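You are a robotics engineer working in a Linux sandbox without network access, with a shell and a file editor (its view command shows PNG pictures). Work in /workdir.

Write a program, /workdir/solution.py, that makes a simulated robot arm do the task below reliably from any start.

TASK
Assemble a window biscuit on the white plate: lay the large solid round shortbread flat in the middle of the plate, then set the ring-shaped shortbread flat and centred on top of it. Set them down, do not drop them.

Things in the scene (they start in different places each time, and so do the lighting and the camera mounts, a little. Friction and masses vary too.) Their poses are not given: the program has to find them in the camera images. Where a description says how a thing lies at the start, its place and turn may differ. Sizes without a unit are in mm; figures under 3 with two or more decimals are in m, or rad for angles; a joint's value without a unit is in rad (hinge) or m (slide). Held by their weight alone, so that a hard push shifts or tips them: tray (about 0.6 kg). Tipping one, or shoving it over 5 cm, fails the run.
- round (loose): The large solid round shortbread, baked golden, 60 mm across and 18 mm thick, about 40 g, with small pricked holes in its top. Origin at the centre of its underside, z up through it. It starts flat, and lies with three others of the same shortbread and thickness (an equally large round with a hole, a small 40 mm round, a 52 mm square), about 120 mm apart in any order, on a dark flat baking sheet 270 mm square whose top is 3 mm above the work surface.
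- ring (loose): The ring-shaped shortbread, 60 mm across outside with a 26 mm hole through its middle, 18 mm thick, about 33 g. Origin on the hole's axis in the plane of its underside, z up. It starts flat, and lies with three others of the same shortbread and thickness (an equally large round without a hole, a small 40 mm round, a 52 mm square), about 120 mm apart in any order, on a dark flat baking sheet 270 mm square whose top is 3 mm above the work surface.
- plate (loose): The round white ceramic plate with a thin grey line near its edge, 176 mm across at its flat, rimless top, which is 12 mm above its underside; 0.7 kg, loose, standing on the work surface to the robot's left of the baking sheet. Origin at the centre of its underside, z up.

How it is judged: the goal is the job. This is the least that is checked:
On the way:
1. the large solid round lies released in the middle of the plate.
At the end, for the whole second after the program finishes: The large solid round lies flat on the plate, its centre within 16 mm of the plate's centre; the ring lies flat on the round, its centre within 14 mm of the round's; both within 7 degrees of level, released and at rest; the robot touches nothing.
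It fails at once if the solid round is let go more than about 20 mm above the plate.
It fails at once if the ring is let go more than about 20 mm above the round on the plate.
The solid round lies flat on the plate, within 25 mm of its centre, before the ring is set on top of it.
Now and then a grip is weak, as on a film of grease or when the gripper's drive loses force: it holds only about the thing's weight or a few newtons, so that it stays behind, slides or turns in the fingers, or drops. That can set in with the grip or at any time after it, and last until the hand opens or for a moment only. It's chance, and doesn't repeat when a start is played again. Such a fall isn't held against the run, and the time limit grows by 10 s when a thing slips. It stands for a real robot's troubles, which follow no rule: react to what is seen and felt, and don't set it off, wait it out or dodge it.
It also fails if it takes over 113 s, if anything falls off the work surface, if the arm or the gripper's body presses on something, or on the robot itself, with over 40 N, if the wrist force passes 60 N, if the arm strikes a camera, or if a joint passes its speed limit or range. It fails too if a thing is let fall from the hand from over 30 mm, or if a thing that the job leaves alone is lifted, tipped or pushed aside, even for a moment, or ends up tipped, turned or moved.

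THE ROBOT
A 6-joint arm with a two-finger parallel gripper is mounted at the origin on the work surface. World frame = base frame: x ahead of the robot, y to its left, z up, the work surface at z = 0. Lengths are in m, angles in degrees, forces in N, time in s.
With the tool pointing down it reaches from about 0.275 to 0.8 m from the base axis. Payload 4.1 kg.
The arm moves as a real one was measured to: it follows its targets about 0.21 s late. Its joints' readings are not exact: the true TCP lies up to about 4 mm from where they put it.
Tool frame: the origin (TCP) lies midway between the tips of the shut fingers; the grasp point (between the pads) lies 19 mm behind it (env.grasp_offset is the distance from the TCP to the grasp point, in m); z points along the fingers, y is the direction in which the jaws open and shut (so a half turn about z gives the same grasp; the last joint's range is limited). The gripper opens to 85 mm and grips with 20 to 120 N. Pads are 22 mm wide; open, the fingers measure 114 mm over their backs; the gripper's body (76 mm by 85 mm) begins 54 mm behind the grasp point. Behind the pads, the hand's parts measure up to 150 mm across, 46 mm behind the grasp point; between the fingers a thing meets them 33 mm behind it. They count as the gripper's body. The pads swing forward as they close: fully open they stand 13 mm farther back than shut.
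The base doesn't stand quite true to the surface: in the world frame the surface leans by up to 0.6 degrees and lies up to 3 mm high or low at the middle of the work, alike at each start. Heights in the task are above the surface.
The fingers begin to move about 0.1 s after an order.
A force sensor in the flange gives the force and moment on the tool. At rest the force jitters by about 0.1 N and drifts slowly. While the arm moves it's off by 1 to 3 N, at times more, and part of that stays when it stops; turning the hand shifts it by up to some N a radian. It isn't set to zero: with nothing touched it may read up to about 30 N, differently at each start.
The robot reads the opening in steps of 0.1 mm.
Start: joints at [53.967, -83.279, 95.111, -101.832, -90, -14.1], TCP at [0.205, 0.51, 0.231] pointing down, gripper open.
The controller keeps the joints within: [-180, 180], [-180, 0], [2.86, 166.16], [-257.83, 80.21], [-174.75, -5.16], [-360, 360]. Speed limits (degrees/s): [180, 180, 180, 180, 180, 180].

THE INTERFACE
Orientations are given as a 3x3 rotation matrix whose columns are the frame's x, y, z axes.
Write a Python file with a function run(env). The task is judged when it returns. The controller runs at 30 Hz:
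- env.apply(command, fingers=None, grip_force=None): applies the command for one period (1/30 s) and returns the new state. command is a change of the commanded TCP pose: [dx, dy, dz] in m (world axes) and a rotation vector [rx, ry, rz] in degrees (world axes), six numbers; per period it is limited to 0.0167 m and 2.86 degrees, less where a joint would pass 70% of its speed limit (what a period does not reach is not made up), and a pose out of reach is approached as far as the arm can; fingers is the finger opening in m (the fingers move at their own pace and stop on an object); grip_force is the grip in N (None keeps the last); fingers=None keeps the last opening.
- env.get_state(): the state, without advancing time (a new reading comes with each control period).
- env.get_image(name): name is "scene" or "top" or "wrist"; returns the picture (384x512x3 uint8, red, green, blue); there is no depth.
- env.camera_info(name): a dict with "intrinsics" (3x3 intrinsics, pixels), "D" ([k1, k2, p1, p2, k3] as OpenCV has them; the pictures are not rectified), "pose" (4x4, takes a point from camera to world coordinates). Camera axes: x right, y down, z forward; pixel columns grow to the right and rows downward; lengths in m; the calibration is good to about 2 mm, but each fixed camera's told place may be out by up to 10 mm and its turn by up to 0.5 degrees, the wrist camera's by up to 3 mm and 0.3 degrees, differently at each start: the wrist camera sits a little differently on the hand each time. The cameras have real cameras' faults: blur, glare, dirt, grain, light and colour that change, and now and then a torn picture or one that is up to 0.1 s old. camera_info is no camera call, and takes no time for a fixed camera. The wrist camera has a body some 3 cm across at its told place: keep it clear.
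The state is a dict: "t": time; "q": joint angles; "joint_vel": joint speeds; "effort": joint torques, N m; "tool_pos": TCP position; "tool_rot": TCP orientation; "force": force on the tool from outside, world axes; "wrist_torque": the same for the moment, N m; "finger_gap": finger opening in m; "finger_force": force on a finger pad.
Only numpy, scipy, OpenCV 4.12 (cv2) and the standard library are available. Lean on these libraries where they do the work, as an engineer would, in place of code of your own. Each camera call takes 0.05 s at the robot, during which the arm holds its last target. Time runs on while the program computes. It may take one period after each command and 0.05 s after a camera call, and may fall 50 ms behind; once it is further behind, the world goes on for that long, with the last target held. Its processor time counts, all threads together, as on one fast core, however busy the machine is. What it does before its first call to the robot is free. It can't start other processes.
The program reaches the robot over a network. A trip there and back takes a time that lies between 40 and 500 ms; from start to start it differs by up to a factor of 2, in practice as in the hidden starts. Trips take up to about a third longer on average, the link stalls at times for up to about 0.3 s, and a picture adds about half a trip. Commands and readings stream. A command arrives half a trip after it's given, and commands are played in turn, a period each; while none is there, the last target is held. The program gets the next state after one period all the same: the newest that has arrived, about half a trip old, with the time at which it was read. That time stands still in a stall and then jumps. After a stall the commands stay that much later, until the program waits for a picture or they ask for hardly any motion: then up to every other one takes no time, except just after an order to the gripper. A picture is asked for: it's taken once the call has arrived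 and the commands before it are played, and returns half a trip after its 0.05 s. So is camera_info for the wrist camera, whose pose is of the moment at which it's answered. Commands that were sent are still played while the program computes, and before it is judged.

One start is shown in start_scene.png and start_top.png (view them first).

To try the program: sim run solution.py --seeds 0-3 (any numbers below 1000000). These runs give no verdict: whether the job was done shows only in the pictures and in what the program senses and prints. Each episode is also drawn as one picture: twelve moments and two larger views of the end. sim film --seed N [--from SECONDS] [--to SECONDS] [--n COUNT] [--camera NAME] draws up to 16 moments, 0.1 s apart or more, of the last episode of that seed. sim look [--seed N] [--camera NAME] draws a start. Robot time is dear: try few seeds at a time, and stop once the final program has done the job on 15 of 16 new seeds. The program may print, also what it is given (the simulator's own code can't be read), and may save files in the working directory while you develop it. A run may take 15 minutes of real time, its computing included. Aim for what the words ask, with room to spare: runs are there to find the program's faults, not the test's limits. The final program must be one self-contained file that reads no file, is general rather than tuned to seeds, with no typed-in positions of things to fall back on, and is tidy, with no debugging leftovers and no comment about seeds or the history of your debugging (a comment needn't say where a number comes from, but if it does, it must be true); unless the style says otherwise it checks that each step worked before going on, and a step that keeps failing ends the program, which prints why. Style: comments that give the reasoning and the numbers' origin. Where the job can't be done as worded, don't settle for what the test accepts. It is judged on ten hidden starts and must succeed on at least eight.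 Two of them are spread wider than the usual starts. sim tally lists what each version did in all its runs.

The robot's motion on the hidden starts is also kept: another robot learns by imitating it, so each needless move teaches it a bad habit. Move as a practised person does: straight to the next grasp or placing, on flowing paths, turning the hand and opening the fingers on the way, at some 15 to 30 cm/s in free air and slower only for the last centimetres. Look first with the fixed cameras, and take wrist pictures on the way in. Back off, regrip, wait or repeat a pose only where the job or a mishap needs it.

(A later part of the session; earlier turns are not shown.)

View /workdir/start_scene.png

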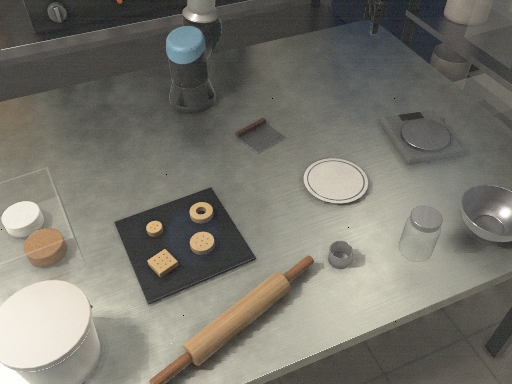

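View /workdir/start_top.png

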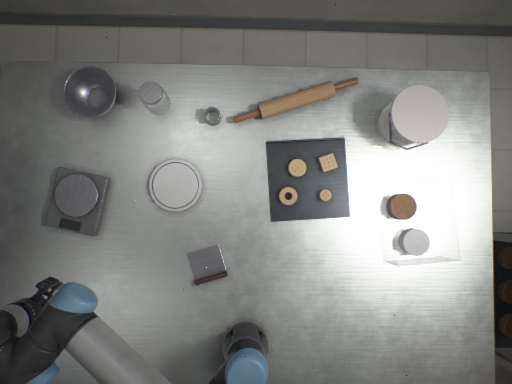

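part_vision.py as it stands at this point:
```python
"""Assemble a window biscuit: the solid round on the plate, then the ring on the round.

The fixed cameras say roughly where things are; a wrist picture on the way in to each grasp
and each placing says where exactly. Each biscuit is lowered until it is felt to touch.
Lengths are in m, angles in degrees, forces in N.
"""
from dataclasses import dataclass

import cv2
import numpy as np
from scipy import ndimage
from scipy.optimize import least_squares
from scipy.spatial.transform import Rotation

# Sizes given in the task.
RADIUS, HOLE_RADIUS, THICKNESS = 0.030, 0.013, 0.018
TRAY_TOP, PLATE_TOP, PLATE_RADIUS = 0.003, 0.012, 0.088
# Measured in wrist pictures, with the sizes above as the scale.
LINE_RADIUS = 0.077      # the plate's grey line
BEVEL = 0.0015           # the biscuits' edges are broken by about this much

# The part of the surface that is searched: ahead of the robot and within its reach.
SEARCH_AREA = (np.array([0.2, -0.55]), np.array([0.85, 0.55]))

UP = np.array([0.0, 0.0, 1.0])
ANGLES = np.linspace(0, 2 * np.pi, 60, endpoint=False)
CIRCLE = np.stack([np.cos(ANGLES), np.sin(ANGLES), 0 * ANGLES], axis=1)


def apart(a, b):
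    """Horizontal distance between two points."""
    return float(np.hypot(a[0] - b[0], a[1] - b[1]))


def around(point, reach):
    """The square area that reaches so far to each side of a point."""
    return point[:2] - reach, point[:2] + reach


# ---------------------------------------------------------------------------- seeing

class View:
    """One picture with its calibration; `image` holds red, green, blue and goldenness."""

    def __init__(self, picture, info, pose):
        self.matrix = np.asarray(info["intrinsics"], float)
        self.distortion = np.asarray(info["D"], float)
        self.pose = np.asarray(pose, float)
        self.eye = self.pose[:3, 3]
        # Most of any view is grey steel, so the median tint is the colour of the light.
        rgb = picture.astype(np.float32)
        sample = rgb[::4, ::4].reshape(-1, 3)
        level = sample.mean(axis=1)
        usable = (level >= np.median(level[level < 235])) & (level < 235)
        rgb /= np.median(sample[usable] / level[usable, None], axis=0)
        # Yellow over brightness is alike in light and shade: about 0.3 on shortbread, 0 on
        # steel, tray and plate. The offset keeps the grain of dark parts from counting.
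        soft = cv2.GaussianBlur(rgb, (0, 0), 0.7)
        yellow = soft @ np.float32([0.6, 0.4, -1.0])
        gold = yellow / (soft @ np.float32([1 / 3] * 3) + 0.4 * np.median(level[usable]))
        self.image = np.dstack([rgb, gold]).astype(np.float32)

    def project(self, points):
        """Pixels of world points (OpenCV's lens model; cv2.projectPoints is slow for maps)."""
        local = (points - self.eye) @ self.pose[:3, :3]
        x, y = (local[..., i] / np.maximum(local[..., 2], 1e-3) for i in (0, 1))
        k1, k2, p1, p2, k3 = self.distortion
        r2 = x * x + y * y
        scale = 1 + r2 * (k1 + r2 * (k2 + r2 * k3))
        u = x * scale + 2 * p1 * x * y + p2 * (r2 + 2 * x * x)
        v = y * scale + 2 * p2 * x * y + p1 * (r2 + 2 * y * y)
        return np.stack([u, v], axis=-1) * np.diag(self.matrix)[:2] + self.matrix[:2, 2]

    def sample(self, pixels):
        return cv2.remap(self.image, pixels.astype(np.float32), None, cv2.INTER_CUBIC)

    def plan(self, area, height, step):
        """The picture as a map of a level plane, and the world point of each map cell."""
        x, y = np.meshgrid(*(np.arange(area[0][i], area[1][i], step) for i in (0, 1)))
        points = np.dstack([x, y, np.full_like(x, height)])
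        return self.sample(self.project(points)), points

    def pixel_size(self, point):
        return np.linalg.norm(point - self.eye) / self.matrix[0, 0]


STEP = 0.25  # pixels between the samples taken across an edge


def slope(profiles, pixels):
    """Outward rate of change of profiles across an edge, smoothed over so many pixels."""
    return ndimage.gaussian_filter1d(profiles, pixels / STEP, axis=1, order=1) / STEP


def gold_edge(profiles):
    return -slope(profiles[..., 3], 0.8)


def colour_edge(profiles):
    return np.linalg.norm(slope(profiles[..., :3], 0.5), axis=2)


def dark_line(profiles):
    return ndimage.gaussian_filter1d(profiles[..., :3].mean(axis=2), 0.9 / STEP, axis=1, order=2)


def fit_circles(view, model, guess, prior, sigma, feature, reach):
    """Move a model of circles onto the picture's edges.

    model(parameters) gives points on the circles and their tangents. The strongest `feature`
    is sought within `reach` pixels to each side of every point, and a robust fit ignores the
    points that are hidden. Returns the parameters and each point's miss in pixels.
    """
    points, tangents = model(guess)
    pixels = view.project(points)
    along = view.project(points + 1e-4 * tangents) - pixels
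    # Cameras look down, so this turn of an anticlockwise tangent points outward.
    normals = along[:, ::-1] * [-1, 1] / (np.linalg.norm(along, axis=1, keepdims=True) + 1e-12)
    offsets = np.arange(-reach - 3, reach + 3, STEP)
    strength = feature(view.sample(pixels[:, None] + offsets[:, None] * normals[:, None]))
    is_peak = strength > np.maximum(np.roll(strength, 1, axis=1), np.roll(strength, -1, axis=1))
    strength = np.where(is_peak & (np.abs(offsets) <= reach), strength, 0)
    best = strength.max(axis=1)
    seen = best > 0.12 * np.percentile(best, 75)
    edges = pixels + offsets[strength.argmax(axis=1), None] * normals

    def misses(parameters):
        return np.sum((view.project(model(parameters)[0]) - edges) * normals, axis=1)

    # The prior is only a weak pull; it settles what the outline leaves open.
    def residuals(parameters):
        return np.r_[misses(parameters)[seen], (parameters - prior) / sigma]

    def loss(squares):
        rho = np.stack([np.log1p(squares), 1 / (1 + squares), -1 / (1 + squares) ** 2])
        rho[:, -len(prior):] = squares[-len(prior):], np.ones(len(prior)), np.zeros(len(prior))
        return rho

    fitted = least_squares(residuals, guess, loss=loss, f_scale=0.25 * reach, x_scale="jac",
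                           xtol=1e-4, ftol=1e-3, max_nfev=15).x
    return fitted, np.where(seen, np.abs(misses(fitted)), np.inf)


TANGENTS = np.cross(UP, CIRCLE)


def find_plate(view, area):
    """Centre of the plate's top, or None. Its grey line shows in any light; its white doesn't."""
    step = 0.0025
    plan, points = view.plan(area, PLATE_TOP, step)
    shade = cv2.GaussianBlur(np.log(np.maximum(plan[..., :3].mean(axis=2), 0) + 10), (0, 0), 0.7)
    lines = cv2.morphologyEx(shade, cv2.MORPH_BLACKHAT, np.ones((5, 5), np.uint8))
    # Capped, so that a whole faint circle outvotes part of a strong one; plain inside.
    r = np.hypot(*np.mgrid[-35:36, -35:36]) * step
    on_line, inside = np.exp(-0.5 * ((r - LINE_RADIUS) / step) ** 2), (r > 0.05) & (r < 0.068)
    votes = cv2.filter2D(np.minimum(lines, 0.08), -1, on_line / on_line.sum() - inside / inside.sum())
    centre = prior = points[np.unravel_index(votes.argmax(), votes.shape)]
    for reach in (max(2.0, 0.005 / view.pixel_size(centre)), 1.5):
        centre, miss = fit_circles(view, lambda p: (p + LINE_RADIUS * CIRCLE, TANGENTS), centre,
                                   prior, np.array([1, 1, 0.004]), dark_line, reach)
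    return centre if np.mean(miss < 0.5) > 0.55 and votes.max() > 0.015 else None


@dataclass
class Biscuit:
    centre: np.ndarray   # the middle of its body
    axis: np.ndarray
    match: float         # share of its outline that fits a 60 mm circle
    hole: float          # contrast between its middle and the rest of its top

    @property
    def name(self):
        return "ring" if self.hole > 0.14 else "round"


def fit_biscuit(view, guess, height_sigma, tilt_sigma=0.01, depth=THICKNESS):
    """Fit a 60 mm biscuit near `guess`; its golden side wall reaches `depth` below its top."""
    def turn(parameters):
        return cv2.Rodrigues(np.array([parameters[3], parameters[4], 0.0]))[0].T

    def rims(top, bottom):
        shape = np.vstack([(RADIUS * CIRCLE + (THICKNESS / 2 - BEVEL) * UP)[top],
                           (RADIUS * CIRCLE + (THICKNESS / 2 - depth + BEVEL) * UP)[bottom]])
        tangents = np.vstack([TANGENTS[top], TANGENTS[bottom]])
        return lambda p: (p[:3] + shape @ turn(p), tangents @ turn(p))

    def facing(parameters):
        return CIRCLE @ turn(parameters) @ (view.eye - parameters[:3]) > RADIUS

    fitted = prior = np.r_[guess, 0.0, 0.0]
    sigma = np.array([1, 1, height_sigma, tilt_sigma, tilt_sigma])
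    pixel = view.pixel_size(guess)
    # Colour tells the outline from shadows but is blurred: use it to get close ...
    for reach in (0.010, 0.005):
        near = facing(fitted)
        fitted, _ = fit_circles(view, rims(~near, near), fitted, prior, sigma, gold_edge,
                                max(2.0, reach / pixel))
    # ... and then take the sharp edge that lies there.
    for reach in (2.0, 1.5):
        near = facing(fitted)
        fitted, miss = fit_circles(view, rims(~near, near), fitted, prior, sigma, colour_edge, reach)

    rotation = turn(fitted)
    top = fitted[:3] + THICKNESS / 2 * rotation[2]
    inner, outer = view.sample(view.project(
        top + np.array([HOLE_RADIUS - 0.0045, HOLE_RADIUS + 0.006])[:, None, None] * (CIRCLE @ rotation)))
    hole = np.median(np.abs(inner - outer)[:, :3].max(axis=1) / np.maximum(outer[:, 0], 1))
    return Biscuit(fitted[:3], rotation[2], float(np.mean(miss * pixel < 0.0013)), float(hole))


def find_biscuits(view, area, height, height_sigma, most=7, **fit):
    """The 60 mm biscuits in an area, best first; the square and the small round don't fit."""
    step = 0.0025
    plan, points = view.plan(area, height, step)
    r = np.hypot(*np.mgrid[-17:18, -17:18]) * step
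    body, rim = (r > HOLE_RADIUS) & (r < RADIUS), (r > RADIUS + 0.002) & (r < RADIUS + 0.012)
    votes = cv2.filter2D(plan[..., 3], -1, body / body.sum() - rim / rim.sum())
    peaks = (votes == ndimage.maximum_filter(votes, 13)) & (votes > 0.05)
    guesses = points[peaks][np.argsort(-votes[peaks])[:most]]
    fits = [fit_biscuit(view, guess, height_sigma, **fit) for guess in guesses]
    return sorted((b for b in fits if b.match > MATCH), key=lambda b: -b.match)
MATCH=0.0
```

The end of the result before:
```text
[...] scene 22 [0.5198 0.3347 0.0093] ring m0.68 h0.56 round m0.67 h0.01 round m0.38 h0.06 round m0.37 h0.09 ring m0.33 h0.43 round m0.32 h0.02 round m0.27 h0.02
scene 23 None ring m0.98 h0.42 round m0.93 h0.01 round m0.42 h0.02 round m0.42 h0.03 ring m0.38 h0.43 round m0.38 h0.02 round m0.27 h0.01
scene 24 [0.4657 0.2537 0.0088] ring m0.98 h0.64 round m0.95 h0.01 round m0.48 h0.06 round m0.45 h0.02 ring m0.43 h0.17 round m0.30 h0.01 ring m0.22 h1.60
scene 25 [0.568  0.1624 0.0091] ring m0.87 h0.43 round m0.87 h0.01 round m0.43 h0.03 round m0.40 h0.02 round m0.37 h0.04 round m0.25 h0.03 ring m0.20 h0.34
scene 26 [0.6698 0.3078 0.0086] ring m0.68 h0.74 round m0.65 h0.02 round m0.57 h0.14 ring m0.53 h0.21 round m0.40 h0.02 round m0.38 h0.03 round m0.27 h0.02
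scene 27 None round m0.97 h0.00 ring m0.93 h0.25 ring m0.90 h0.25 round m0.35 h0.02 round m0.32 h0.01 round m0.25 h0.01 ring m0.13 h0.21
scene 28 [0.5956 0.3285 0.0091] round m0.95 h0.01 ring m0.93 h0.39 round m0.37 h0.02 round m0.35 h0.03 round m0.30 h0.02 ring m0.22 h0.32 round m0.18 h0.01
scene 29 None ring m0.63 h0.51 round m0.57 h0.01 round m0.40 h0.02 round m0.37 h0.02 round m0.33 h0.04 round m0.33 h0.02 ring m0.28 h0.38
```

```bash
cd /workdir; cat part_vision.py > probe.py; cat >> probe.py <<'E'
MATCH=.6
np.set_printoptions(precision=4,suppress=True)
def run(env):
    s=env.get_state(); pos=s['tool_pos'].copy()
    def pic(n):
        im=env.get_image(n); ci=env.camera_info(n); return View(im,ci,ci['pose'])
    def step(d,f=None,g=None):
        nonlocal pos
        pos=pos+d; return env.apply(np.r_[d,0,0,0],f,g)
    def go(p,v=.25):
        d=np.array(p)-pos; n=max(1,int(np.linalg.norm(d)/v*30)); w=np.convolve(np.ones(n),np.hanning(14)); w/=w.sum()
        for a in w: step(d*a)
    def hold(n,f=None,g=None):
        for _ in range(n): st=step(np.zeros(3),f,g)
        return st
    b=[b for b in find_biscuits(pic('top'),SEARCH_AREA,.012,.002) if b.name=='round'][0]
    go([*b.centre[:2],.085]); hold(12)
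    b=find_biscuits(pic('wrist'),around(b.centre,.04),.012,.02)[0]; print(b)
    go(b.centre-.0075*UP,.06); st=hold(20); f0=st['force'][2]; hold(25,0.,20)
    print(fit_biscuit(pic('wrist'),pos+.0075*UP,.02).centre-pos)
    for i in range(260):
        st=step(np.array([0,0,-.0015/30]))
        if i%10==0: print('%.1f %.1f F%.1f gap %.1f ff %.1f'%(pos[2]*1e3,st['tool_pos'][2]*1e3,st['force'][2]-f0,st['finger_gap']*1e3,st['finger_force']))
        if st['force'][2]-f0>42: break
    go(pos+.03*UP); hold(12)
    print(fit_biscuit(pic('wrist'),pos+.0075*UP,.02).centre-pos)
    go(pos-.027*UP,.05);hold(25,.085)
E
sim run probe.py --seeds 2
```

```text
seed 2: ran (17.68 s, 0.15 s of it while the program computed)
  peaks (forces smoothed over 0.04 s; joint_speed as a share of its limit): {'wrist_N': 47.67, 'joint_speed': 0.19}
  printed:
    Biscuit(centre=array([ 0.5621, -0.1332,  0.0077]), axis=array([0.0001, 0.0004, 1.    ]), match=0.9666666666666667, hole=0.007460544817149639)
    [-0.0002  0.0006  0.0097]
    0.2 0.5 F2.9 gap 59.2 ff 21.5
    -0.3 0.4 F2.3 gap 59.2 ff 21.5
    -0.8 0.4 F6.9 gap 59.2 ff 21.9
    -1.3 0.3 F12.6 gap 59.2 ff 22.3
    -1.8 0.2 F18.7 gap 59.2 ff 22.9
    -2.3 0.1 F25.2 gap 59.2 ff 23.4
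    -2.8 0.0 F31.6 gap 59.2 ff 24.0
    -3.3 -0.1 F37.8 gap 59.2 ff 24.6
    -3.8 -0.4 F37.3 gap 59.2 ff 24.8
    [-0.0001  0.0012  0.0109]
seed 2 drawn, picture: /workdir/pics/film_4_2.png
1 run
```

```bash
cd /workdir; python3 - <<'E'
s=open('part_vision.py').read()
s=s.replace('MATCH=0.0\n','')
s=s.replace('''from scipy.spatial.transform import Rotation
''','')
s=s.replace('''UP = np.array''','''MATCH = 0.7              # the square and the clutter fit up to about 0.6 of a 60 mm circle

UP = np.array''',1)
s=s.replace('''    def pixel_size(self, point):
''','''    def at_height(self, point, height):
        """The point moved along its line of sight to the given height."""
        return self.eye + (point - self.eye) * (height - self.eye[2]) / (point[2] - self.eye[2])

    def pixel_size(self, point):
''')
s=s.replace("np.array([1, 1, 0.004])","np.array([1, 1, 0.02])")
s=s.replace('self.hole > 0.14','self.hole > 0.17')
open('part_vision.py','w').write(s)
E
cat > part_task.py <<'E'


def obstacles(view, centre):
    """Points near a biscuit that the fingers should avoid, and how much each counts."""
    plan, points = view.plan(around(centre, 0.075), centre[2], 0.0025)
    distance = np.linalg.norm(points - centre, axis=2)
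    own_gold = np.median(plan[..., 3][(distance > HOLE_RADIUS) & (distance < RADIUS)])
    # Gold is another biscuit or the rolling pin. Any other edge may be the tray's lip, the
    # plate or a utensil, but also just a shadow, so it counts less.
    golden = plan[..., 3] > 0.6 * own_gold
    edges = cv2.Canny(np.clip(plan[..., 1], 0, 255).astype(np.uint8), 60, 120) > 0
    weights = np.where(golden, 3.0, 0.4)
    keep = (golden | edges) & (distance > RADIUS + 0.010)
    return points[keep], weights[keep]


# ---------------------------------------------------------------------------- moving

PERIOD = 1 / 30
FAST, MEDIUM, SLOW = 0.28, 0.16, 0.06   # m/s: free air, coming in, the last centimetres
TURN_SPEED = 60.0                       # the controller allows 86 degrees/s
BLEND = np.hanning(17)[1:-1]            # rounds corners and ramps the speed over half a second
BLEND /= BLEND.sum()

OPEN = 0.078             # 9 mm of room on each side of a biscuit
FINGER_THICKNESS, PAD_WIDTH = 0.0145, 0.022
# The least grip holds 40 g many times over, and a biscuit that meets something early slides
# in it at about 40 N, below the wrist's limit.
GRIP = 20.0


class Mishap(Exception):
    """A step did not work; the job goes on from picking up the biscuit named `redo`."""

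    def __init__(self, redo, reason):
        super().__init__(reason)
        self.redo = redo


class GiveUp(Exception):
    """The job cannot go on."""


def heading(yaw):
    """The tool's x axis, which is the side the wrist camera is on."""
    return np.array([np.cos(np.radians(yaw)), np.sin(np.radians(yaw)), 0.0])


class Arm:
    """The arm with the hand pointing down; its target is (x, y, z, yaw)."""

    def __init__(self, env):
        self.env = env
        self.info = {name: env.camera_info(name) for name in ("top", "scene", "wrist")}
        self.state = env.get_state()
        # Knowing the mount saves a trip over the network for each later wrist picture.
        self.mount = np.linalg.inv(self.tool_pose()) @ self.info["wrist"]["pose"]
        x_axis = self.state["tool_rot"][:, 0]
        self.target = np.r_[self.state["tool_pos"], np.degrees(np.arctan2(x_axis[1], x_axis[0]))]
        self.home = self.target.copy()
        self.velocity = np.zeros(4)
        self.fingers = OPEN
        self.holding = None

    @property
    def position(self):
        return self.target[:3].copy()

    @property
    def yaw(self):
        return self.target[3]

    def tool_pose(self):
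        pose = np.eye(4)
        pose[:3, :3], pose[:3, 3] = self.state["tool_rot"], self.state["tool_pos"]
        return pose

    def step(self, change=(0, 0, 0, 0)):
        self.velocity = np.array(change, float)
        self.target = self.target + self.velocity
        self.state = self.env.apply([*change[:3], 0, 0, change[3]], self.fingers, GRIP)
        self.check_hold()

    def check_hold(self):
        """The fingers shut as soon as the biscuit is gone: then brake, open, and go up."""
        if self.holding and self.state["finger_gap"] < 2 * RADIUS - 0.010:
            name, self.holding, self.fingers = self.holding, None, OPEN
            level = self.velocity * [1, 1, 0, 1]
            for share in np.linspace(1, 0, 7)[1:]:
                self.step(share * level)
            self.glide((np.r_[self.target[:2], max(self.target[2], TRAVEL_HEIGHT)], MEDIUM))
            raise Mishap(name, f"the {name} slipped out of the fingers")

    def wait(self, periods, until=lambda state: False):
        for _ in range(periods):
            if until(self.state):
                return
            self.step()

    def glide(self, *legs, yaw=None):
        """Flow through (point, speed) legs with rounded corners, turning on the longest one."""
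        moves = np.diff([self.position] + [point for point, _ in legs], axis=0)
        lengths = np.linalg.norm(moves, axis=1)
        changes = []
        for i, (_, speed) in enumerate(legs):
            turn = yaw - self.yaw if yaw is not None and i == lengths.argmax() else 0.0
            count = max(1, round(max(lengths[i] / speed, abs(turn) / TURN_SPEED) / PERIOD))
            changes += [np.r_[moves[i], turn] / count] * count
        if lengths.sum() > 1e-4 or yaw is not None:
            for change in np.apply_along_axis(np.convolve, 0, np.array(changes), BLEND):
                self.step(change)

    def look(self, camera):
        if camera == "wrist":
            # The arm trails its target, and a picture may be 0.1 s old: 0.4 s after a move
            # the camera is within a millimetre of where it will be read to be.
            self.wait(12, lambda state: np.linalg.norm(state["tool_pos"] - self.position) < 0.001)
        picture = self.env.get_image(camera)
        self.state = self.env.get_state()
        self.check_hold()
        pose = self.tool_pose() @ self.mount if camera == "wrist" else self.info[camera]["pose"]
        return View(picture, self.info[camera], pose)


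# ---------------------------------------------------------------------------- the job

TRAVEL_HEIGHT = 0.085    # clears the utensils near the plate, and a slip doesn't fall far
# At a biscuit's width the fingertips stand about 5.5 mm behind the TCP, so with the TCP this
# far below the biscuit's middle they are 7 mm above whatever it lies on.
GRASP_DEPTH = 0.0075
ON_TRAY, ON_PLATE = TRAY_TOP + THICKNESS / 2, PLATE_TOP + THICKNESS / 2
CENTRED = 0.008          # about half of what the task allows
TOUCH = 5.0              # above the 1 to 3 N by which motion disturbs the force reading
TRIES = 3                # pictures per question, as one may be torn or dazzled
MISHAPS = 5              # about as many repeats as the time limit has room for


class Job:
    def __init__(self, env):
        self.arm = Arm(env)
        self.plate = None
        self.seen = {}       # biscuit's name -> where it was last seen, and the obstacles there
        self.taken_from = {}  # biscuit's name -> TCP position and yaw of its first grasp

    def note_biscuits(self, view, area, names, height_sigma):
        """Remember those of the named biscuits that show in the view and are not yet known."""
        for biscuit in find_biscuits(view, area, ON_TRAY, height_sigma):
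            if biscuit.name in names and biscuit.name not in self.seen and biscuit.centre[2] > -0.003:
                centre = view.at_height(biscuit.centre, ON_TRAY)
                self.seen[biscuit.name] = centre, obstacles(view, centre)

    def survey(self):
        """Find the plate and both biscuits to about 2 cm with the fixed cameras."""
        for camera in ("top", "scene") * TRIES:
            view = self.arm.look(camera)
            self.note_biscuits(view, SEARCH_AREA, ("round", "ring"), 0.004)
            if self.plate is None and (plate := find_plate(view, SEARCH_AREA)) is not None:
                self.plate = view.at_height(plate, PLATE_TOP)
            if self.plate is not None and len(self.seen) == 2:
                return
        raise GiveUp("the fixed cameras do not show the plate, the round and the ring")

    def search(self, name):
        """Find a biscuit that got away; the arm only clears the view if it has to."""
        arm = self.arm
        for camera in ("wrist", "scene", "top", "clear", "top", "scene"):
            if camera == "clear":
                arm.glide((arm.position + 0.08 * UP, FAST), (arm.home[:3], FAST), yaw=arm.home[3])
            elif camera == "wrist":
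                self.note_biscuits(arm.look(camera), around(arm.position, 0.22), (name,), 0.01)
            else:
                self.note_biscuits(arm.look(camera), SEARCH_AREA, (name,), 0.004)
            if name in self.seen:
                return
        raise GiveUp(f"the {name} is nowhere to be seen lying flat")

    def grasp_yaw(self, centre, points, weights):
        """The jaws' direction that keeps the fingers clear for the least turn of the hand."""
        if "round" in self.taken_from and apart(centre, self.taken_from["round"][0]) > 2 * RADIUS:
            still_there = np.linalg.norm((points - self.taken_from["round"][0])[:, :2], axis=1) > 0.045
            points, weights = points[still_there], weights[still_there]

        def cost(yaw):
            along = np.abs((points - centre) @ heading(yaw)) - PAD_WIDTH / 2
            across = np.abs((points - centre) @ heading(yaw + 90)) - OPEN / 2 - FINGER_THICKNESS
            room = np.hypot(np.maximum(along, 0), np.maximum(across, 0))
            return weights @ np.maximum(1 - room / 0.012, 0) + abs(yaw - self.arm.yaw) / 10

        return min(self.arm.home[3] + np.arange(-90, 91, 5), key=cost)

    def pick(self, name):
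        """Go to a biscuit, place it exactly with the wrist camera on the way in, and grip it."""
        arm = self.arm
        if name not in self.seen:
            self.search(name)
        rough, near = self.seen[name]
        way = (rough - arm.position) * [1, 1, 0]
        view_point = np.r_[rough[:2], TRAVEL_HEIGHT - 0.010] - way * min(1, 0.02 / np.linalg.norm(way))
        arm.glide(*self.rise(), (view_point, FAST), yaw=self.grasp_yaw(rough, *near))
        if name == "ring":
            self.check_round_from_afar()
        del self.seen[name]

        for _ in range(TRIES):
            view = arm.look("wrist")
            found = [b for b in find_biscuits(view, around(rough, 0.045), ON_TRAY, 0.02, most=3)
                     if b.name == name and b.centre[2] > -0.003]
            if found:
                break
        else:
            raise Mishap(name, f"the wrist camera does not show the {name} where it was seen")
        centre = found[0].centre
        # Its apparent size and the arm's readings are each good to some 3 mm in height. If it
        # still lies on the tray, both say something and their mean is better than either.
        if name not in self.taken_from and abs(centre[2] - ON_TRAY) < 0.010:
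            centre = np.r_[centre[:2], (centre[2] + ON_TRAY) / 2]
        grasp = centre - GRASP_DEPTH * UP
        arm.glide((grasp + 0.035 * UP, MEDIUM), (grasp + 0.015 * UP, MEDIUM), (grasp, SLOW))

        arm.wait(3)
        arm.fingers = 0.0
        arm.wait(45, lambda state: state["finger_force"] > GRIP / 2)
        gap, force = arm.state["finger_gap"], arm.state["finger_force"]
        self.taken_from.setdefault(name, (grasp, arm.yaw))
        if abs(gap - 2 * RADIUS) > 0.006 or force < GRIP / 2:
            self.release()
            self.seen[name] = centre, near
            raise Mishap(name, f"poor grip on the {name}: {1000 * gap:.0f} mm, {force:.0f} N")
        arm.holding = name

    def rise(self):
        """The leg, if one is needed, that lifts the hand clear before it travels."""
        position = self.arm.position
        if position[2] > TRAVEL_HEIGHT - 0.015:
            return []
        return [(np.r_[position[:2], TRAVEL_HEIGHT - 0.005], 1.3 * MEDIUM)]

    def release(self):
        self.arm.holding, self.arm.fingers = None, OPEN
        self.arm.wait(8)   # the fingers start 0.1 s late and take about as long again

    def round_on_plate(self, view, plate):
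        """The round as the view shows it on or by the plate, or None."""
        found = find_biscuits(view, around(plate, 0.06), plate[2] + THICKNESS / 2, 0.004, most=3)
        return next((b for b in found if b.name == "round"), None)

    def check_round_from_afar(self):
        """Before taking the ring, see with a fixed camera that the round lies where it was put.

        Should the arm hide it from both, the wrist picture on the way to the plate decides.
        """
        for camera in ("scene", "top"):
            view = self.arm.look(camera)
            plate = find_plate(view, around(self.plate, 0.13))
            base = None if plate is None else self.round_on_plate(view, plate)
            if base is not None:
                off = apart(view.at_height(base.centre, plate[2] + THICKNESS / 2), plate)
                if off > CENTRED + 0.002:
                    raise Mishap("round", f"the round lies {1000 * off:.0f} mm off centre")
                return

    def place(self, name):
        """Carry the held biscuit to the plate and set it on the plate or on the round."""
        arm = self.arm
        # From 45 mm short of the middle, the held biscuit hides nothing that is needed.
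        view_point = np.r_[self.plate[:2], TRAVEL_HEIGHT] - 0.045 * heading(arm.yaw)
        arm.glide(*self.rise(), (view_point, FAST))

        support = None
        for _ in range(TRIES):
            view = arm.look("wrist")
            plate = find_plate(view, around(self.plate, 0.13))
            if plate is None:
                continue
            self.plate = support = plate
            if name == "round":
                break
            base = self.round_on_plate(view, plate)
            support = None
            if base is not None and apart(base.centre, plate) < CENTRED + 0.002:
                support = np.r_[view.at_height(base.centre, plate[2] + THICKNESS / 2)[:2],
                                plate[2] + THICKNESS]
                break
        if support is None:
            self.put_back(name)
            raise Mishap("round", "the plate, or the round in its middle, is not to be seen")

        # Biscuit and support are measured in one picture, so the errors of the camera's
        # mount and of the arm's readings cancel, and any sliding in the fingers is allowed for.
        in_hand = GRASP_DEPTH * UP
        held = fit_biscuit(view, arm.state["tool_pos"] + in_hand, 0.01)
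        if held.match > MATCH:
            in_hand = held.centre - arm.state["tool_pos"]
        self.set_down(name, support + THICKNESS / 2 * UP - in_hand)

    def put_back(self, name):
        """Free the hand by laying the biscuit where it first lay on the tray."""
        grasp, yaw = self.taken_from[name]
        self.arm.glide((np.r_[grasp[:2], TRAVEL_HEIGHT], FAST), yaw=yaw)
        self.arm.wait(20)   # until the force that is read is that of the arm at rest
        self.set_down(name, grasp)

    def set_down(self, name, contact):
        """Lower the held biscuit until it is felt to touch, near the TCP position `contact`.

        A touch is felt up to 0.8 s after the command that caused it, and the arm is as stiff
        as 13 N/mm. So the target is never let far ahead of what has been read.
        """
        arm = self.arm
        unloaded = arm.state["force"][2]
        # The fingers overlap the biscuit by 11 mm. Above that it could fall out unnoticed and
        # the shut fingers would come down on it; from 8 mm it can no longer get away.
        floor = gate = contact[2] + 0.008
        arm.glide((contact + 0.032 * UP, MEDIUM), (contact + 0.020 * UP, MEDIUM),
                  (np.r_[contact[:2], gate + 0.002], SLOW))
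        for _ in range(round(8 / PERIOD)):
            height = arm.state["tool_pos"][2]
            # With a weak grip the biscuit gives way in the fingers and no touch is felt.
            if arm.state["force"][2] - unloaded > TOUCH or height < contact[2] - 0.006:
                break
            if height < gate + 0.003:
                floor = min(contact[2], height - 0.0015)
            arm.step((0, 0, -np.clip(0.25 * (arm.target[2] - floor), 0, 0.025 * PERIOD), 0))
        self.release()

    def inspect(self):
        """Draw back, and see that the ring lies centred on the round."""
        arm = self.arm
        arm.glide((np.r_[arm.position[:2], TRAVEL_HEIGHT + 0.01], MEDIUM))
        for _ in range(TRIES):
            view = arm.look("wrist")
            plate = find_plate(view, around(self.plate, 0.13))
            if plate is None:
                continue
            # Only a ring that is centred on the round makes one wall of double height with it.
            height = plate[2] + 1.5 * THICKNESS
            stack = fit_biscuit(view, np.r_[arm.position[:2], height], 0.004, depth=2 * THICKNESS)
            off = apart(stack.centre, plate)
            if (stack.name == "ring" and stack.match > 0.6 and off < CENTRED + 0.004
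                    and abs(stack.centre[2] - height) < THICKNESS / 2):
                return off
        raise Mishap("ring", "the ring is not seen lying centred on the round")

    def assemble(self):
        self.survey()
        start_from = "round"
        for _ in range(MISHAPS + 1):
            try:
                for name in ("round", "ring") if start_from == "round" else ("ring",):
                    self.pick(name)
                    self.place(name)
                return self.inspect()
            except Mishap as mishap:
                print(f"{self.arm.state['t']:.1f} s: {mishap}")
                start_from = mishap.redo
        raise GiveUp(f"{MISHAPS + 1} attempts in all went wrong")


def run(env):
    job = Job(env)
    try:
        print(f"Done: the stack stands {1000 * job.assemble():.1f} mm from the plate's centre.")
    except GiveUp as reason:
        print(f"Stopped: {reason}.")
        job.arm.glide(*job.rise(), (np.r_[job.arm.position[:2], TRAVEL_HEIGHT], MEDIUM))
E
cat > part_dev.py <<'E'

# ---- development logging
import pickle,time as _time
np.set_printoptions(precision=4,suppress=True,linewidth=200)
_run=run; LOG=[]; PICS=[]
_step=Arm.step
def step(s,change=(0,0,0,0)):
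    try: _step(s,change)
    finally: LOG.append((s.target.copy(),s.fingers,s.holding,s.state))
Arm.step=step
_look=Arm.look
def look(s,c):
    g=s.env.get_image; 
    v=_look(s,c); PICS.append((c,s.env.last,s.info[c],v.pose,s.state)); return v
Arm.look=look
_sd=Job.set_down
def sd(s,name,contact):
    n=len(LOG); f0=s.arm.state['force'][2]; t0=s.arm.state['t']; _sd(s,name,contact); st=LOG[-9][3]
    print('  set_down',name,'pred %.1f got %.1f cmd %.1f F %.1f t %.1f-%.1f'%(contact[2]*1e3,st['tool_pos'][2]*1e3,s.arm.target[2]*1e3,st['force'][2]-f0,t0,st['t']),'plate',s.plate,'grasp',s.taken_from[name])
Job.set_down=sd
_fb=fit_biscuit
def fit_biscuit(v,g,*a,**k):
    b=_fb(v,g,*a,**k)
    if b.match>.55 or 'depth' in k: print('     fit %d %s %s m%.2f h%.2f'%(len(PICS)-1,PICS[-1][0],(b.centre*1e3).round(1),b.match,b.hole))
    return b
class Env:
    def __init__(s,e): s.e=e
    def __getattr__(s,n): return getattr(s.e,n)
    def get_image(s,n): s.last=s.e.get_image(n); return s.last
def run(env):
    try: _run(Env(env))
    finally:
        f='data/r_%d.pkl'%(int(_time.time()*1000)%10**9); pickle.dump((LOG,PICS),open(f,'wb')); print(f)
E
cat > mk.sh <<'E'
cat part_vision.py part_task.py > solution.py; cat solution.py part_dev.py > dev.py
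E
sh mk.sh; sim run dev.py --seeds 0-2
```

```text
seed 0: ran (29.48 s, 0.35 s of it while the program computed)
  peaks (forces smoothed over 0.04 s; joint_speed as a share of its limit): {'wrist_N': 14.8, 'joint_speed': 0.26}
  printed:
         fit 0 top [589.8 -82.2  11.8] m1.00 h0.77
         fit 0 top [ 487.4 -214.7   11.7] m0.95 h0.01
         fit 1 wrist [ 481.3 -215.6   14.8] m0.97 h0.00
         fit 2 wrist [626.1 253.6  92.2] m0.93 h0.06
      set_down round pred 9.6 got 11.2 cmd 9.6 F 7.5 t 11.2-13.9 plate [0.624  0.2961 0.0078] grasp (array([ 0.4813, -0.2156,  0.0059]), np.float64(78.06738606149568))
         fit 3 scene [616.  305.6  22.1] m0.73 h0.04
         fit 4 wrist [581.3 -83.6  12.2] m1.00 h0.58
         fit 5 wrist [623.8 296.5  15.4] m1.00 h0.01
         fit 5 wrist [596.2 230.   17.4] m0.73 h0.04
         fit 5 wrist [614.9 252.2  91.9] m0.95 h0.21
      set_down ring pred 27.8 got 29.3 cmd 27.8 F 6.3 t 22.9-25.6 plate [0.624  0.2959 0.0078] grasp (array([ 0.5813, -0.0836,  0.0046]), np.float64(78.06738606149568))
         fit 6 wrist [623.6 295.7  33.8] m1.00 h0.45
    Done: the stack stands 0.5 mm from the plate's centre.
    data/r_217365008.pkl
seed 1: ran (29.04 s, 0.28 s of it while the program computed)
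  peaks (forces smoothed over 0.04 s; joint_speed as a share of its limit): {'wrist_N': 22.55, 'joint_speed': 0.21}
  printed:
         fit 0 top [520.3 -87.   11.2] m0.92 h0.01
         fit 0 top [ 619.8 -106.2   11.4] m0.92 h0.69
         fit 1 wrist [ 522.6 -101.6    9.4] m0.90 h0.13
         fit 2 wrist [484.5 187.3  92.5] m1.00 h0.12
      set_down round pred 9.5 got 10.5 cmd 9.3 F 7.1 t 10.3-13.2 plate [0.5049 0.2141 0.008 ] grasp (array([ 0.5226, -0.1016,  0.0032]), np.float64(68.06738606202374))
         fit 3 scene [507.  219.7   6.8] m0.82 h0.01
         fit 4 wrist [ 622.7 -119.6   11.4] m0.92 h0.66
         fit 4 wrist [ 604.9 -161.7   -3.8] m0.67 h0.07
         fit 5 wrist [504.6 214.3  13.7] m0.93 h0.02
         fit 5 wrist [469.  153.   19.6] m0.73 h0.04
         fit 5 wrist [485.8 173.8  92.1] m1.00 h0.27
      set_down ring pred 28.0 got 29.8 cmd 28.0 F 9.5 t 22.2-25.0 plate [0.5047 0.2142 0.0081] grasp (array([ 0.6227, -0.1196,  0.0042]), np.float64(68.06738606202374))
         fit 6 wrist [504.9 213.8  34.3] m0.98 h0.50
    Done: the stack stands 0.4 mm from the plate's centre.
    data/r_217364250.pkl
seed 2: ran (28.87 s, 0.28 s of it while the program computed)
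  peaks (forces smoothed over 0.04 s; joint_speed as a share of its limit): {'wrist_N': 15.68, 'joint_speed': 0.2}
  printed:
         fit 0 top [ 575.1 -130.9   11.7] m1.00 h0.02
         fit 0 top [ 553.7 -313.6   12. ] m0.95 h0.78
         fit 1 wrist [ 562.1 -133.4    8.2] m0.98 h0.01
         fit 2 wrist [464.8 253.9  91.8] m1.00 h0.02
      set_down round pred 9.1 got 9.5 cmd 8.1 F 5.4 t 9.9-12.7 plate [0.4679 0.2899 0.0069] grasp (array([ 0.5621, -0.1334,  0.0026]), np.float64(68.06738606149585))
         fit 3 scene [464.4 304.9  12.7] m0.87 h0.01
         fit 4 wrist [ 541.9 -313.6   11.7] m0.97 h0.64
         fit 5 wrist [468.5 290.7  13. ] m1.00 h0.01
         fit 5 wrist [450.9 248.6  92.5] m0.98 h0.20
      set_down ring pred 26.4 got 27.7 cmd 26.4 F 6.2 t 22.8-25.2 plate [0.468  0.29   0.0069] grasp (array([ 0.5419, -0.3136,  0.0043]), np.float64(68.06738606149585))
         fit 6 wrist [468.3 289.9  31.9] m1.00 h0.32
    Done: the stack stands 0.8 mm from the plate's centre.
    data/r_217360523.pkl
seed 0 drawn, picture: /workdir/pics/film_7_0.png
seed 1 drawn, picture: /workdir/pics/film_7_1.png
seed 2 drawn, picture: /workdir/pics/film_7_2.png
3 run
```

View /workdir/pics/film_7_0.png

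```bash
cd /workdir; cat > show.py <<'E'
import pickle,sys,numpy as np,cv2
np.set_printoptions(precision=1,suppress=True,linewidth=200)
L,P=pickle.load(open(sys.argv[1],'rb'))
ims=[p[1][...,::-1].copy() for p in P]
for i,m in enumerate(ims): cv2.putText(m,'%d t%.1f'%(i,P[i][4]['t']),(5,20),0,.6,(0,255,255),2)
while len(ims)%3: ims.append(ims[0]*0)
cv2.imwrite('m0.png',np.vstack([np.hstack(ims[i:i+3]) for i in range(0,len(ims),3)]))
if len(sys.argv)>2:
  a,b,k=map(float,sys.argv[2:5])
  for i,(c,f,h,s) in enumerate(L):
    if a<s['t']<b and i%k==0: print('%.2f'%s['t'],c*[1e3,1e3,1e3,1],s['tool_pos']*1e3,s['force']-L[0][3]['force'],f,h,'%.1f %.1f'%(s['finger_gap']*1e3,s['finger_force']))
E
python3 show.py data/r_217364250.pkl 5.5 15 3
```

View /workdir/m0.png

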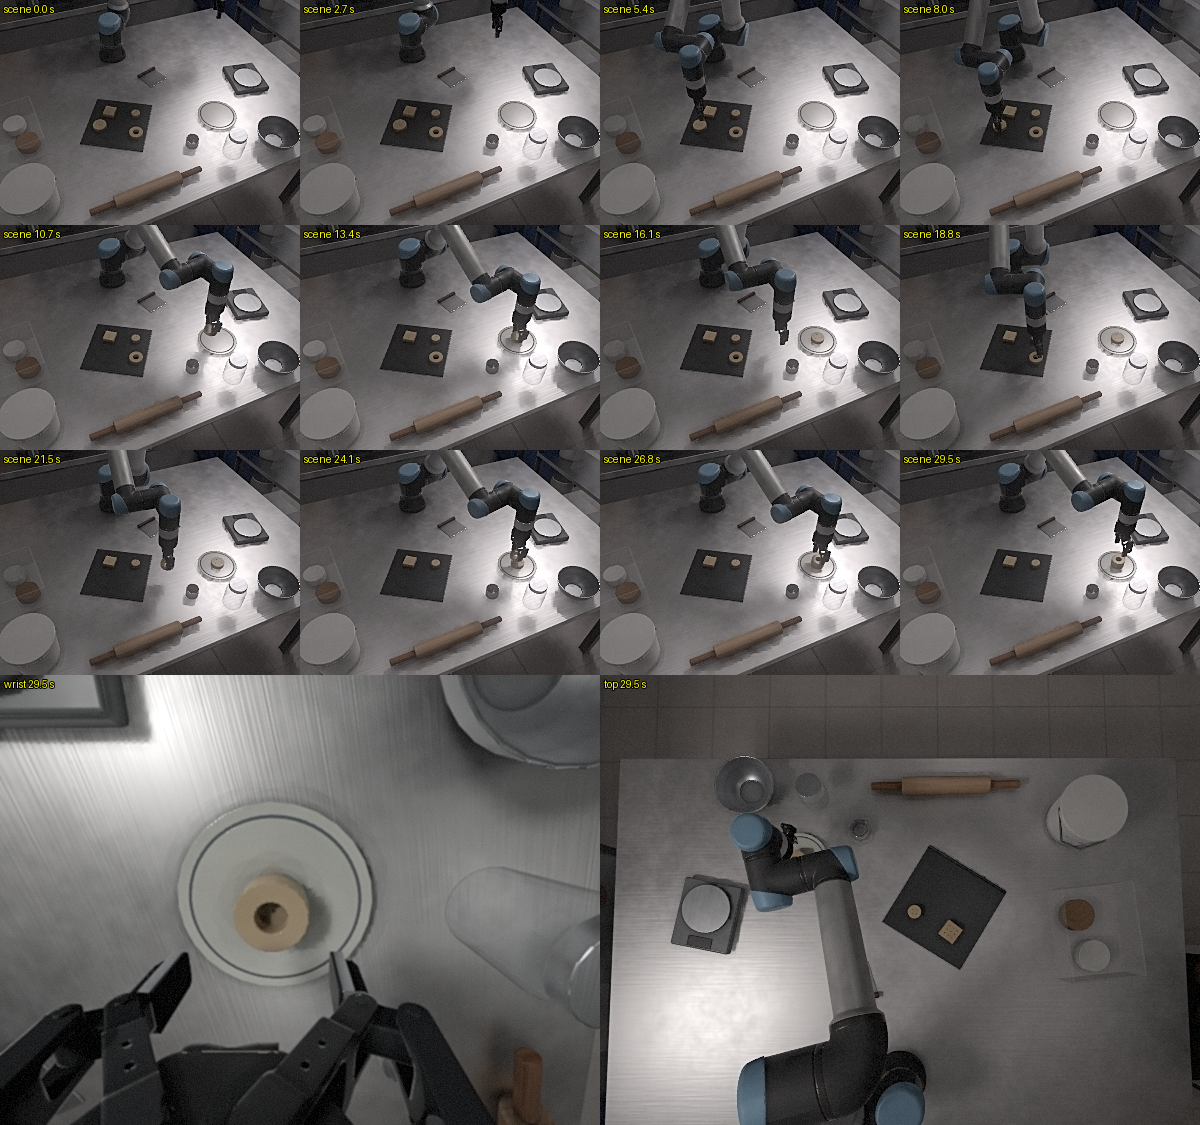

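```text
5.53 [513.1 -75.5  67.9  68.1] [510.9 -69.2  75. ] [0.6 0.2 0.6] 0.078 None 78.0 0.0
5.63 [516.2 -83.9  58.2  68.1] [510.9 -69.2  75. ] [0.8 0.6 0.7] 0.078 None 78.0 0.0
5.72 [519.4 -92.9  46.   68.1] [510.9 -69.2  75. ] [0.4 0.4 0.8] 0.078 None 78.0 0.0
5.83 [521.6 -99.   33.2  68.1] [510.9 -69.2  75. ] [0.4 0.3 0.8] 0.078 None 78.0 0.0
5.93 [ 522.5 -101.3   21.8   68.1] [510.9 -69.2  75. ] [0.5 0.3 0.5] 0.078 None 78.0 0.0
6.03 [ 522.6 -101.6   13.3   68.1] [511.  -69.5  74.7] [0.1 0.1 1.2] 0.078 None 78.0 0.0
6.12 [ 522.6 -101.6    7.7   68.1] [511.5 -70.7  73.4] [0.2 1.  0.6] 0.078 None 78.0 0.0
6.21 [ 522.6 -101.6    4.6   68.1] [512.7 -73.8  69.8] [-0.3  1.1  1.2] 0.078 None 78.0 0.0
6.34 [ 522.6 -101.6    3.3   68.1] [515.9 -82.4  59.7] [-0.7  0.5 -0.1] 0.078 None 78.0 0.0
6.43 [ 522.6 -101.6    3.2   68.1] [518.4 -89.2  50. ] [1.3 1.3 0.7] 0.078 None 78.0 0.0
6.51 [ 522.6 -101.6    3.2   68.1] [520.1 -94.   41.3] [ 1.2 -0.5  0.3] 0.078 None 78.0 0.0
6.58 [ 522.6 -101.6    3.2   68.1] [521.2 -97.4  32.6] [ 0.1 -0.   0.6] 0.0 None 78.0 0.0
6.72 [ 522.6 -101.6    3.2   68.1] [ 522.2 -100.3   19.5] [-0.3 -1.   0.3] 0.0 None 78.0 0.0
6.82 [ 522.6 -101.6    3.2   68.1] [ 522.4 -101.1   12.5] [ 0.6  0.7 -1. ] 0.0 None 78.0 0.0
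6.92 [ 522.6 -101.6    3.2   68.1] [ 522.5 -101.5    7.6] [ 0.4  0.6 -0.1] 0.0 None 78.0 0.0
7.04 [ 522.6 -101.6    3.2   68.1] [ 522.5 -101.6    4.8] [1.  0.3 0. ] 0.0 None 78.0 0.0
7.11 [ 522.6 -101.6    3.2   68.1] [ 522.5 -101.6    4.1] [0.6 0.5 0.5] 0.0 None 78.0 0.0
7.22 [ 522.6 -101.6    3.2   68.1] [ 522.6 -101.6    3.5] [ 0.6 -0.3  0.2] 0.0 None 67.6 0.0
7.33 [ 522.6 -101.6    3.2   68.1] [ 522.8 -101.7    3.6] [-0.2  0.2  5.2] 0.0 round 59.1 20.6
7.43 [ 522.6 -101.6    4.7   68.1] [ 522.8 -101.7    3.5] [-0.6  0.6  6.9] 0.0 round 59.1 20.7
7.53 [ 522.6 -101.6   11.4   68.1] [ 522.8 -101.7    3.5] [-1.1  0.5  6.2] 0.0 round 59.1 20.7
7.63 [ 522.6 -101.6   25.6   68.1] [ 522.8 -101.7    3.6] [-0.9  0.8  6.7] 0.0 round 59.1 20.7
7.73 [ 522.6 -101.4   44.9   68.1] [ 522.8 -101.7    3.5] [-1.   0.7  6.9] 0.0 round 59.1 20.7
7.84 [522.1 -97.7  63.1  68.1] [ 522.8 -101.7    3.5] [-1.1  0.6  6.8] 0.0 round 59.1 20.7
7.92 [520.6 -85.6  75.1  68.1] [ 522.8 -101.7    3.6] [-1.2  0.4  6.6] 0.0 round 59.1 20.7
8.02 [517.9 -63.8  80.   68.1] [ 522.8 -101.7    3.6] [ 0.7 -0.2  2.3] 0.0 round 59.1 21.2
8.13 [514.5 -36.9  81.1  68.1] [ 522.5 -101.6    5.2] [ 0.6  0.4 -0.8] 0.0 round 59.0 21.6
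8.24 [511.   -9.2  81.6  68.1] [ 522.4 -101.6   11.9] [-0.3  0.7 -1.9] 0.0 round 59.0 21.7
8.34 [507.5  18.5  82.1  68.1] [ 522.6 -101.6   23.9] [ 0.7 -0.7 -1.6] 0.0 round 59.0 21.7
8.43 [504.1  46.3  82.6  68.1] [ 522.7 -101.    38.5] [ 0.8  0.2 -1.1] 0.0 round 59.0 21.7
8.52 [500.6  74.   83.1  68.1] [522.6 -98.2  52.2] [-0.4 -0.4 -0.1] 0.0 round 59.0 21.7
8.64 [497.1 101.7  83.5  68.1] [521.1 -85.5  68.2] [-0.1 -1.2  0. ] 0.0 round 59.0 21.7
8.73 [493.7 129.4  84.   68.1] [519.1 -68.8  74.9] [ 1.4 -1.  -0.8] 0.0 round 59.0 21.7
8.83 [490.4 155.2  84.5  68.1] [516.4 -45.6  78.7] [ 0.8 -1.   0. ] 0.0 round 59.0 21.7
8.88 [488.1 174.   84.8  68.1] [514.9 -32.8  79.8] [ 0.2 -1.2 -0.6] 0.0 round 59.0 21.7
9.03 [487.  182.9  85.   68.1] [510.3   5.   81.5] [ 0.3 -1.2 -1.1] 0.0 round 59.0 21.7
9.13 [486.7 184.9  85.   68.1] [506.6  34.7  82.3] [0.1 0.2 0.2] 0.0 round 59.0 21.7
9.23 [486.7 184.9  85.   68.1] [503.2  62.3  82.8] [1.2 0.1 0.1] 0.0 round 59.0 21.7
9.33 [486.7 184.9  85.   68.1] [499.7  89.9  83.3] [ 0.3 -0.5 -0.1] 0.0 round 59.0 21.7
9.43 [486.7 184.9  85.   68.1] [496.6 115.   83.8] [ 0.1  0.5 -0.7] 0.0 round 59.0 21.7
9.52 [486.7 184.9  85.   68.1] [493.5 138.5  84.2] [-0.2  0.9 -0.3] 0.0 round 59.0 21.7
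10.42 [486.8 185.   84.9  68.1] [486.7 184.9  85. ] [ 0.7  0.1 -0.7] 0.0 round 59.0 21.7
10.51 [487.6 186.   83.2  68.1] [486.7 184.9  85. ] [ 0.8 -0.2 -0.4] 0.0 round 59.0 21.7
10.62 [490.3 189.6  77.4  68.1] [486.7 184.9  85. ] [ 0.5 -0.3 -0.5] 0.0 round 59.0 21.7
10.70 [495.  195.8  67.2  68.1] [486.7 184.9  85. ] [ 0.6 -0.3 -0.3] 0.0 round 59.0 21.7
10.82 [500.5 203.   54.3  68.1] [486.7 184.9  85. ] [ 0.6 -0.2 -0.6] 0.0 round 59.0 21.7
10.90 [504.7 208.5  41.2  68.1] [486.7 184.9  85. ] [ 0.7 -0.4 -0.3] 0.0 round 59.0 21.7
11.03 [506.6 211.1  30.3  68.1] [486.7 185.   84.9] [ 0.8 -0.2 -0.4] 0.0 round 59.0 21.7
11.11 [507.  211.6  23.3  68.1] [487.1 185.4  84.3] [ 0.4 -0.1 -0.1] 0.0 round 59.0 21.7
11.21 [507.1 211.6  20.3  68.1] [488.4 187.1  81.5] [-0.1 -0.7  0.7] 0.0 round 59.0 21.7
11.32 [507.1 211.6  19.5  68.1] [491.7 191.2  74.9] [0.3 1.4 0.8] 0.0 round 59.0 21.7
11.43 [507.1 211.6  19.   68.1] [496.4 197.3  64.4] [ 0.6 -0.1 -0.9] 0.0 round 59.0 21.7
11.51 [507.1 211.6  18.1  68.1] [500.1 202.1  54.7] [ 1.1 -0.5 -1. ] 0.0 round 59.0 21.7
11.58 [507.1 211.6  17.7  68.1] [502.8 205.7  45.8] [ 0.5  0.7 -0.3] 0.0 round 59.0 21.7
11.69 [507.1 211.6  17.6  68.1] [505.2 209.1  34.5] [-0.   0.2 -1.4] 0.0 round 59.0 21.7
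11.77 [507.1 211.6  17.5  68.1] [506.1 210.3  28.6] [ 0.7  0.5 -0.6] 0.0 round 59.0 21.7
11.91 [507.1 211.6  17.5  68.1] [506.7 211.3  22.4] [ 0.5  0.3 -0.2] 0.0 round 59.0 21.7
12.01 [507.1 211.6  17.5  68.1] [506.9 211.5  20.5] [ 1.  -0.6 -0.2] 0.0 round 59.0 21.7
12.12 [507.1 211.6  15.8  68.1] [507.  211.6  19.1] [ 1.  -0.3 -0.4] 0.0 round 59.0 21.7
12.22 [507.1 211.6  13.3  68.1] [507.  211.6  18.4] [ 0.9  0.1 -0. ] 0.0 round 59.0 21.7
12.32 [507.1 211.6  11.2  68.1] [507.  211.6  17.9] [0.7 0.1 0. ] 0.0 round 59.0 21.7
12.40 [507.1 211.6  10.2  68.1] [507.  211.6  17.7] [ 0.5 -0.4  0.2] 0.0 round 59.0 21.7
12.48 [507.1 211.6   9.8  68.1] [507.  211.6  17.6] [ 0.2 -0.1  0.4] 0.0 round 59.0 21.7
12.61 [507.1 211.6   9.6  68.1] [507.  211.6  17.5] [0.3 0.3 0.5] 0.0 round 59.0 21.7
12.68 [507.1 211.6   9.5  68.1] [507.1 211.6  17.2] [0.3 0.  0.7] 0.0 round 59.0 21.7
12.82 [507.1 211.6   9.5  68.1] [507.1 211.6  15.2] [0.5 0.2 0.1] 0.0 round 59.0 21.7
12.91 [507.1 211.6   9.5  68.1] [507.  211.6  13.4] [ 0.8  0.2 -0.4] 0.0 round 59.0 21.7
13.00 [507.1 211.6   9.5  68.1] [507.  211.6  11.8] [ 0.7 -0.6  0.1] 0.0 round 59.0 21.7
13.12 [507.1 211.6   9.4  68.1] [507.  211.6  10.6] [0.7 0.2 0.1] 0.0 round 59.0 21.7
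13.19 [507.1 211.6   9.3  68.1] [507.3 211.7  10.4] [-1.1 -0.2  7.7] 0.078 None 59.0 22.3
13.32 [507.1 211.6   9.3  68.1] [507.5 211.7  10.4] [-1.6 -0.  11.7] 0.078 None 59.0 22.6
13.39 [507.1 211.6   9.3  68.1] [507.5 211.8  10.4] [-1.7 -0.1 12.5] 0.078 None 59.0 22.7
13.51 [507.1 211.6  10.   68.1] [507.6 211.8  10.3] [-1.9 -0.1 13.8] 0.078 None 59.0 22.8
13.62 [507.1 211.6  14.6  68.1] [507.6 211.8  10.3] [-1.4 -0.1 14. ] 0.078 None 59.0 22.8
13.72 [507.1 211.6  26.5  68.1] [507.6 211.8  10.3] [-2.  -0.1 14.2] 0.078 None 59.0 22.8
13.82 [507.1 211.4  44.7  68.1] [507.2 211.7   9.7] [ 0.7  0.3 -0.4] 0.078 None 67.2 0.0
13.87 [508.4 207.9  62.8  68.1] [507.1 211.6   9.5] [0.9 0.7 0.1] 0.078 None 73.0 0.0
14.01 [512.5 196.3  74.5  68.1] [507.1 211.6   9.4] [0.6 0.4 0.1] 0.078 None 78.0 0.0
14.12 [519.8 175.7  78.8  68.1] [507.  211.6   9.6] [0.8 0.6 0. ] 0.078 None 78.0 0.0
14.19 [528.9 150.1  79.   68.1] [507.  211.6  10.7] [1.1 0.2 0.5] 0.078 None 78.0 0.0
14.31 [538.2 123.7  78.5  68.1] [506.9 211.6  16.7] [ 0.4  0.1 -0.8] 0.078 None 78.0 0.0
14.39 [547.6  97.3  78.1  68.1] [507.  211.6  25.4] [ 0.2 -0.1 -0.3] 0.078 None 78.0 0.0
14.52 [556.9  71.   77.6  68.1] [507.7 210.4  43.6] [-0.5  1.6 -0.2] 0.078 None 78.0 0.0
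14.61 [566.3  44.6  77.2  68.1] [509.5 206.1  57.3] [0.5 1.5 0.5] 0.078 None 78.0 0.0
14.68 [575.6  18.2  76.8  68.1] [512.2 198.8  66.2] [0.4 1.  0.6] 0.078 None 78.0 0.0
14.82 [584.9  -8.1  76.3  68.1] [520.2 176.5  75.2] [0.6 0.7 0.9] 0.078 None 78.0 0.0
14.92 [594.3 -34.5  75.9  68.1] [527.5 156.4  77.3] [0.  1.3 0.5] 0.078 None 78.0 0.0
```

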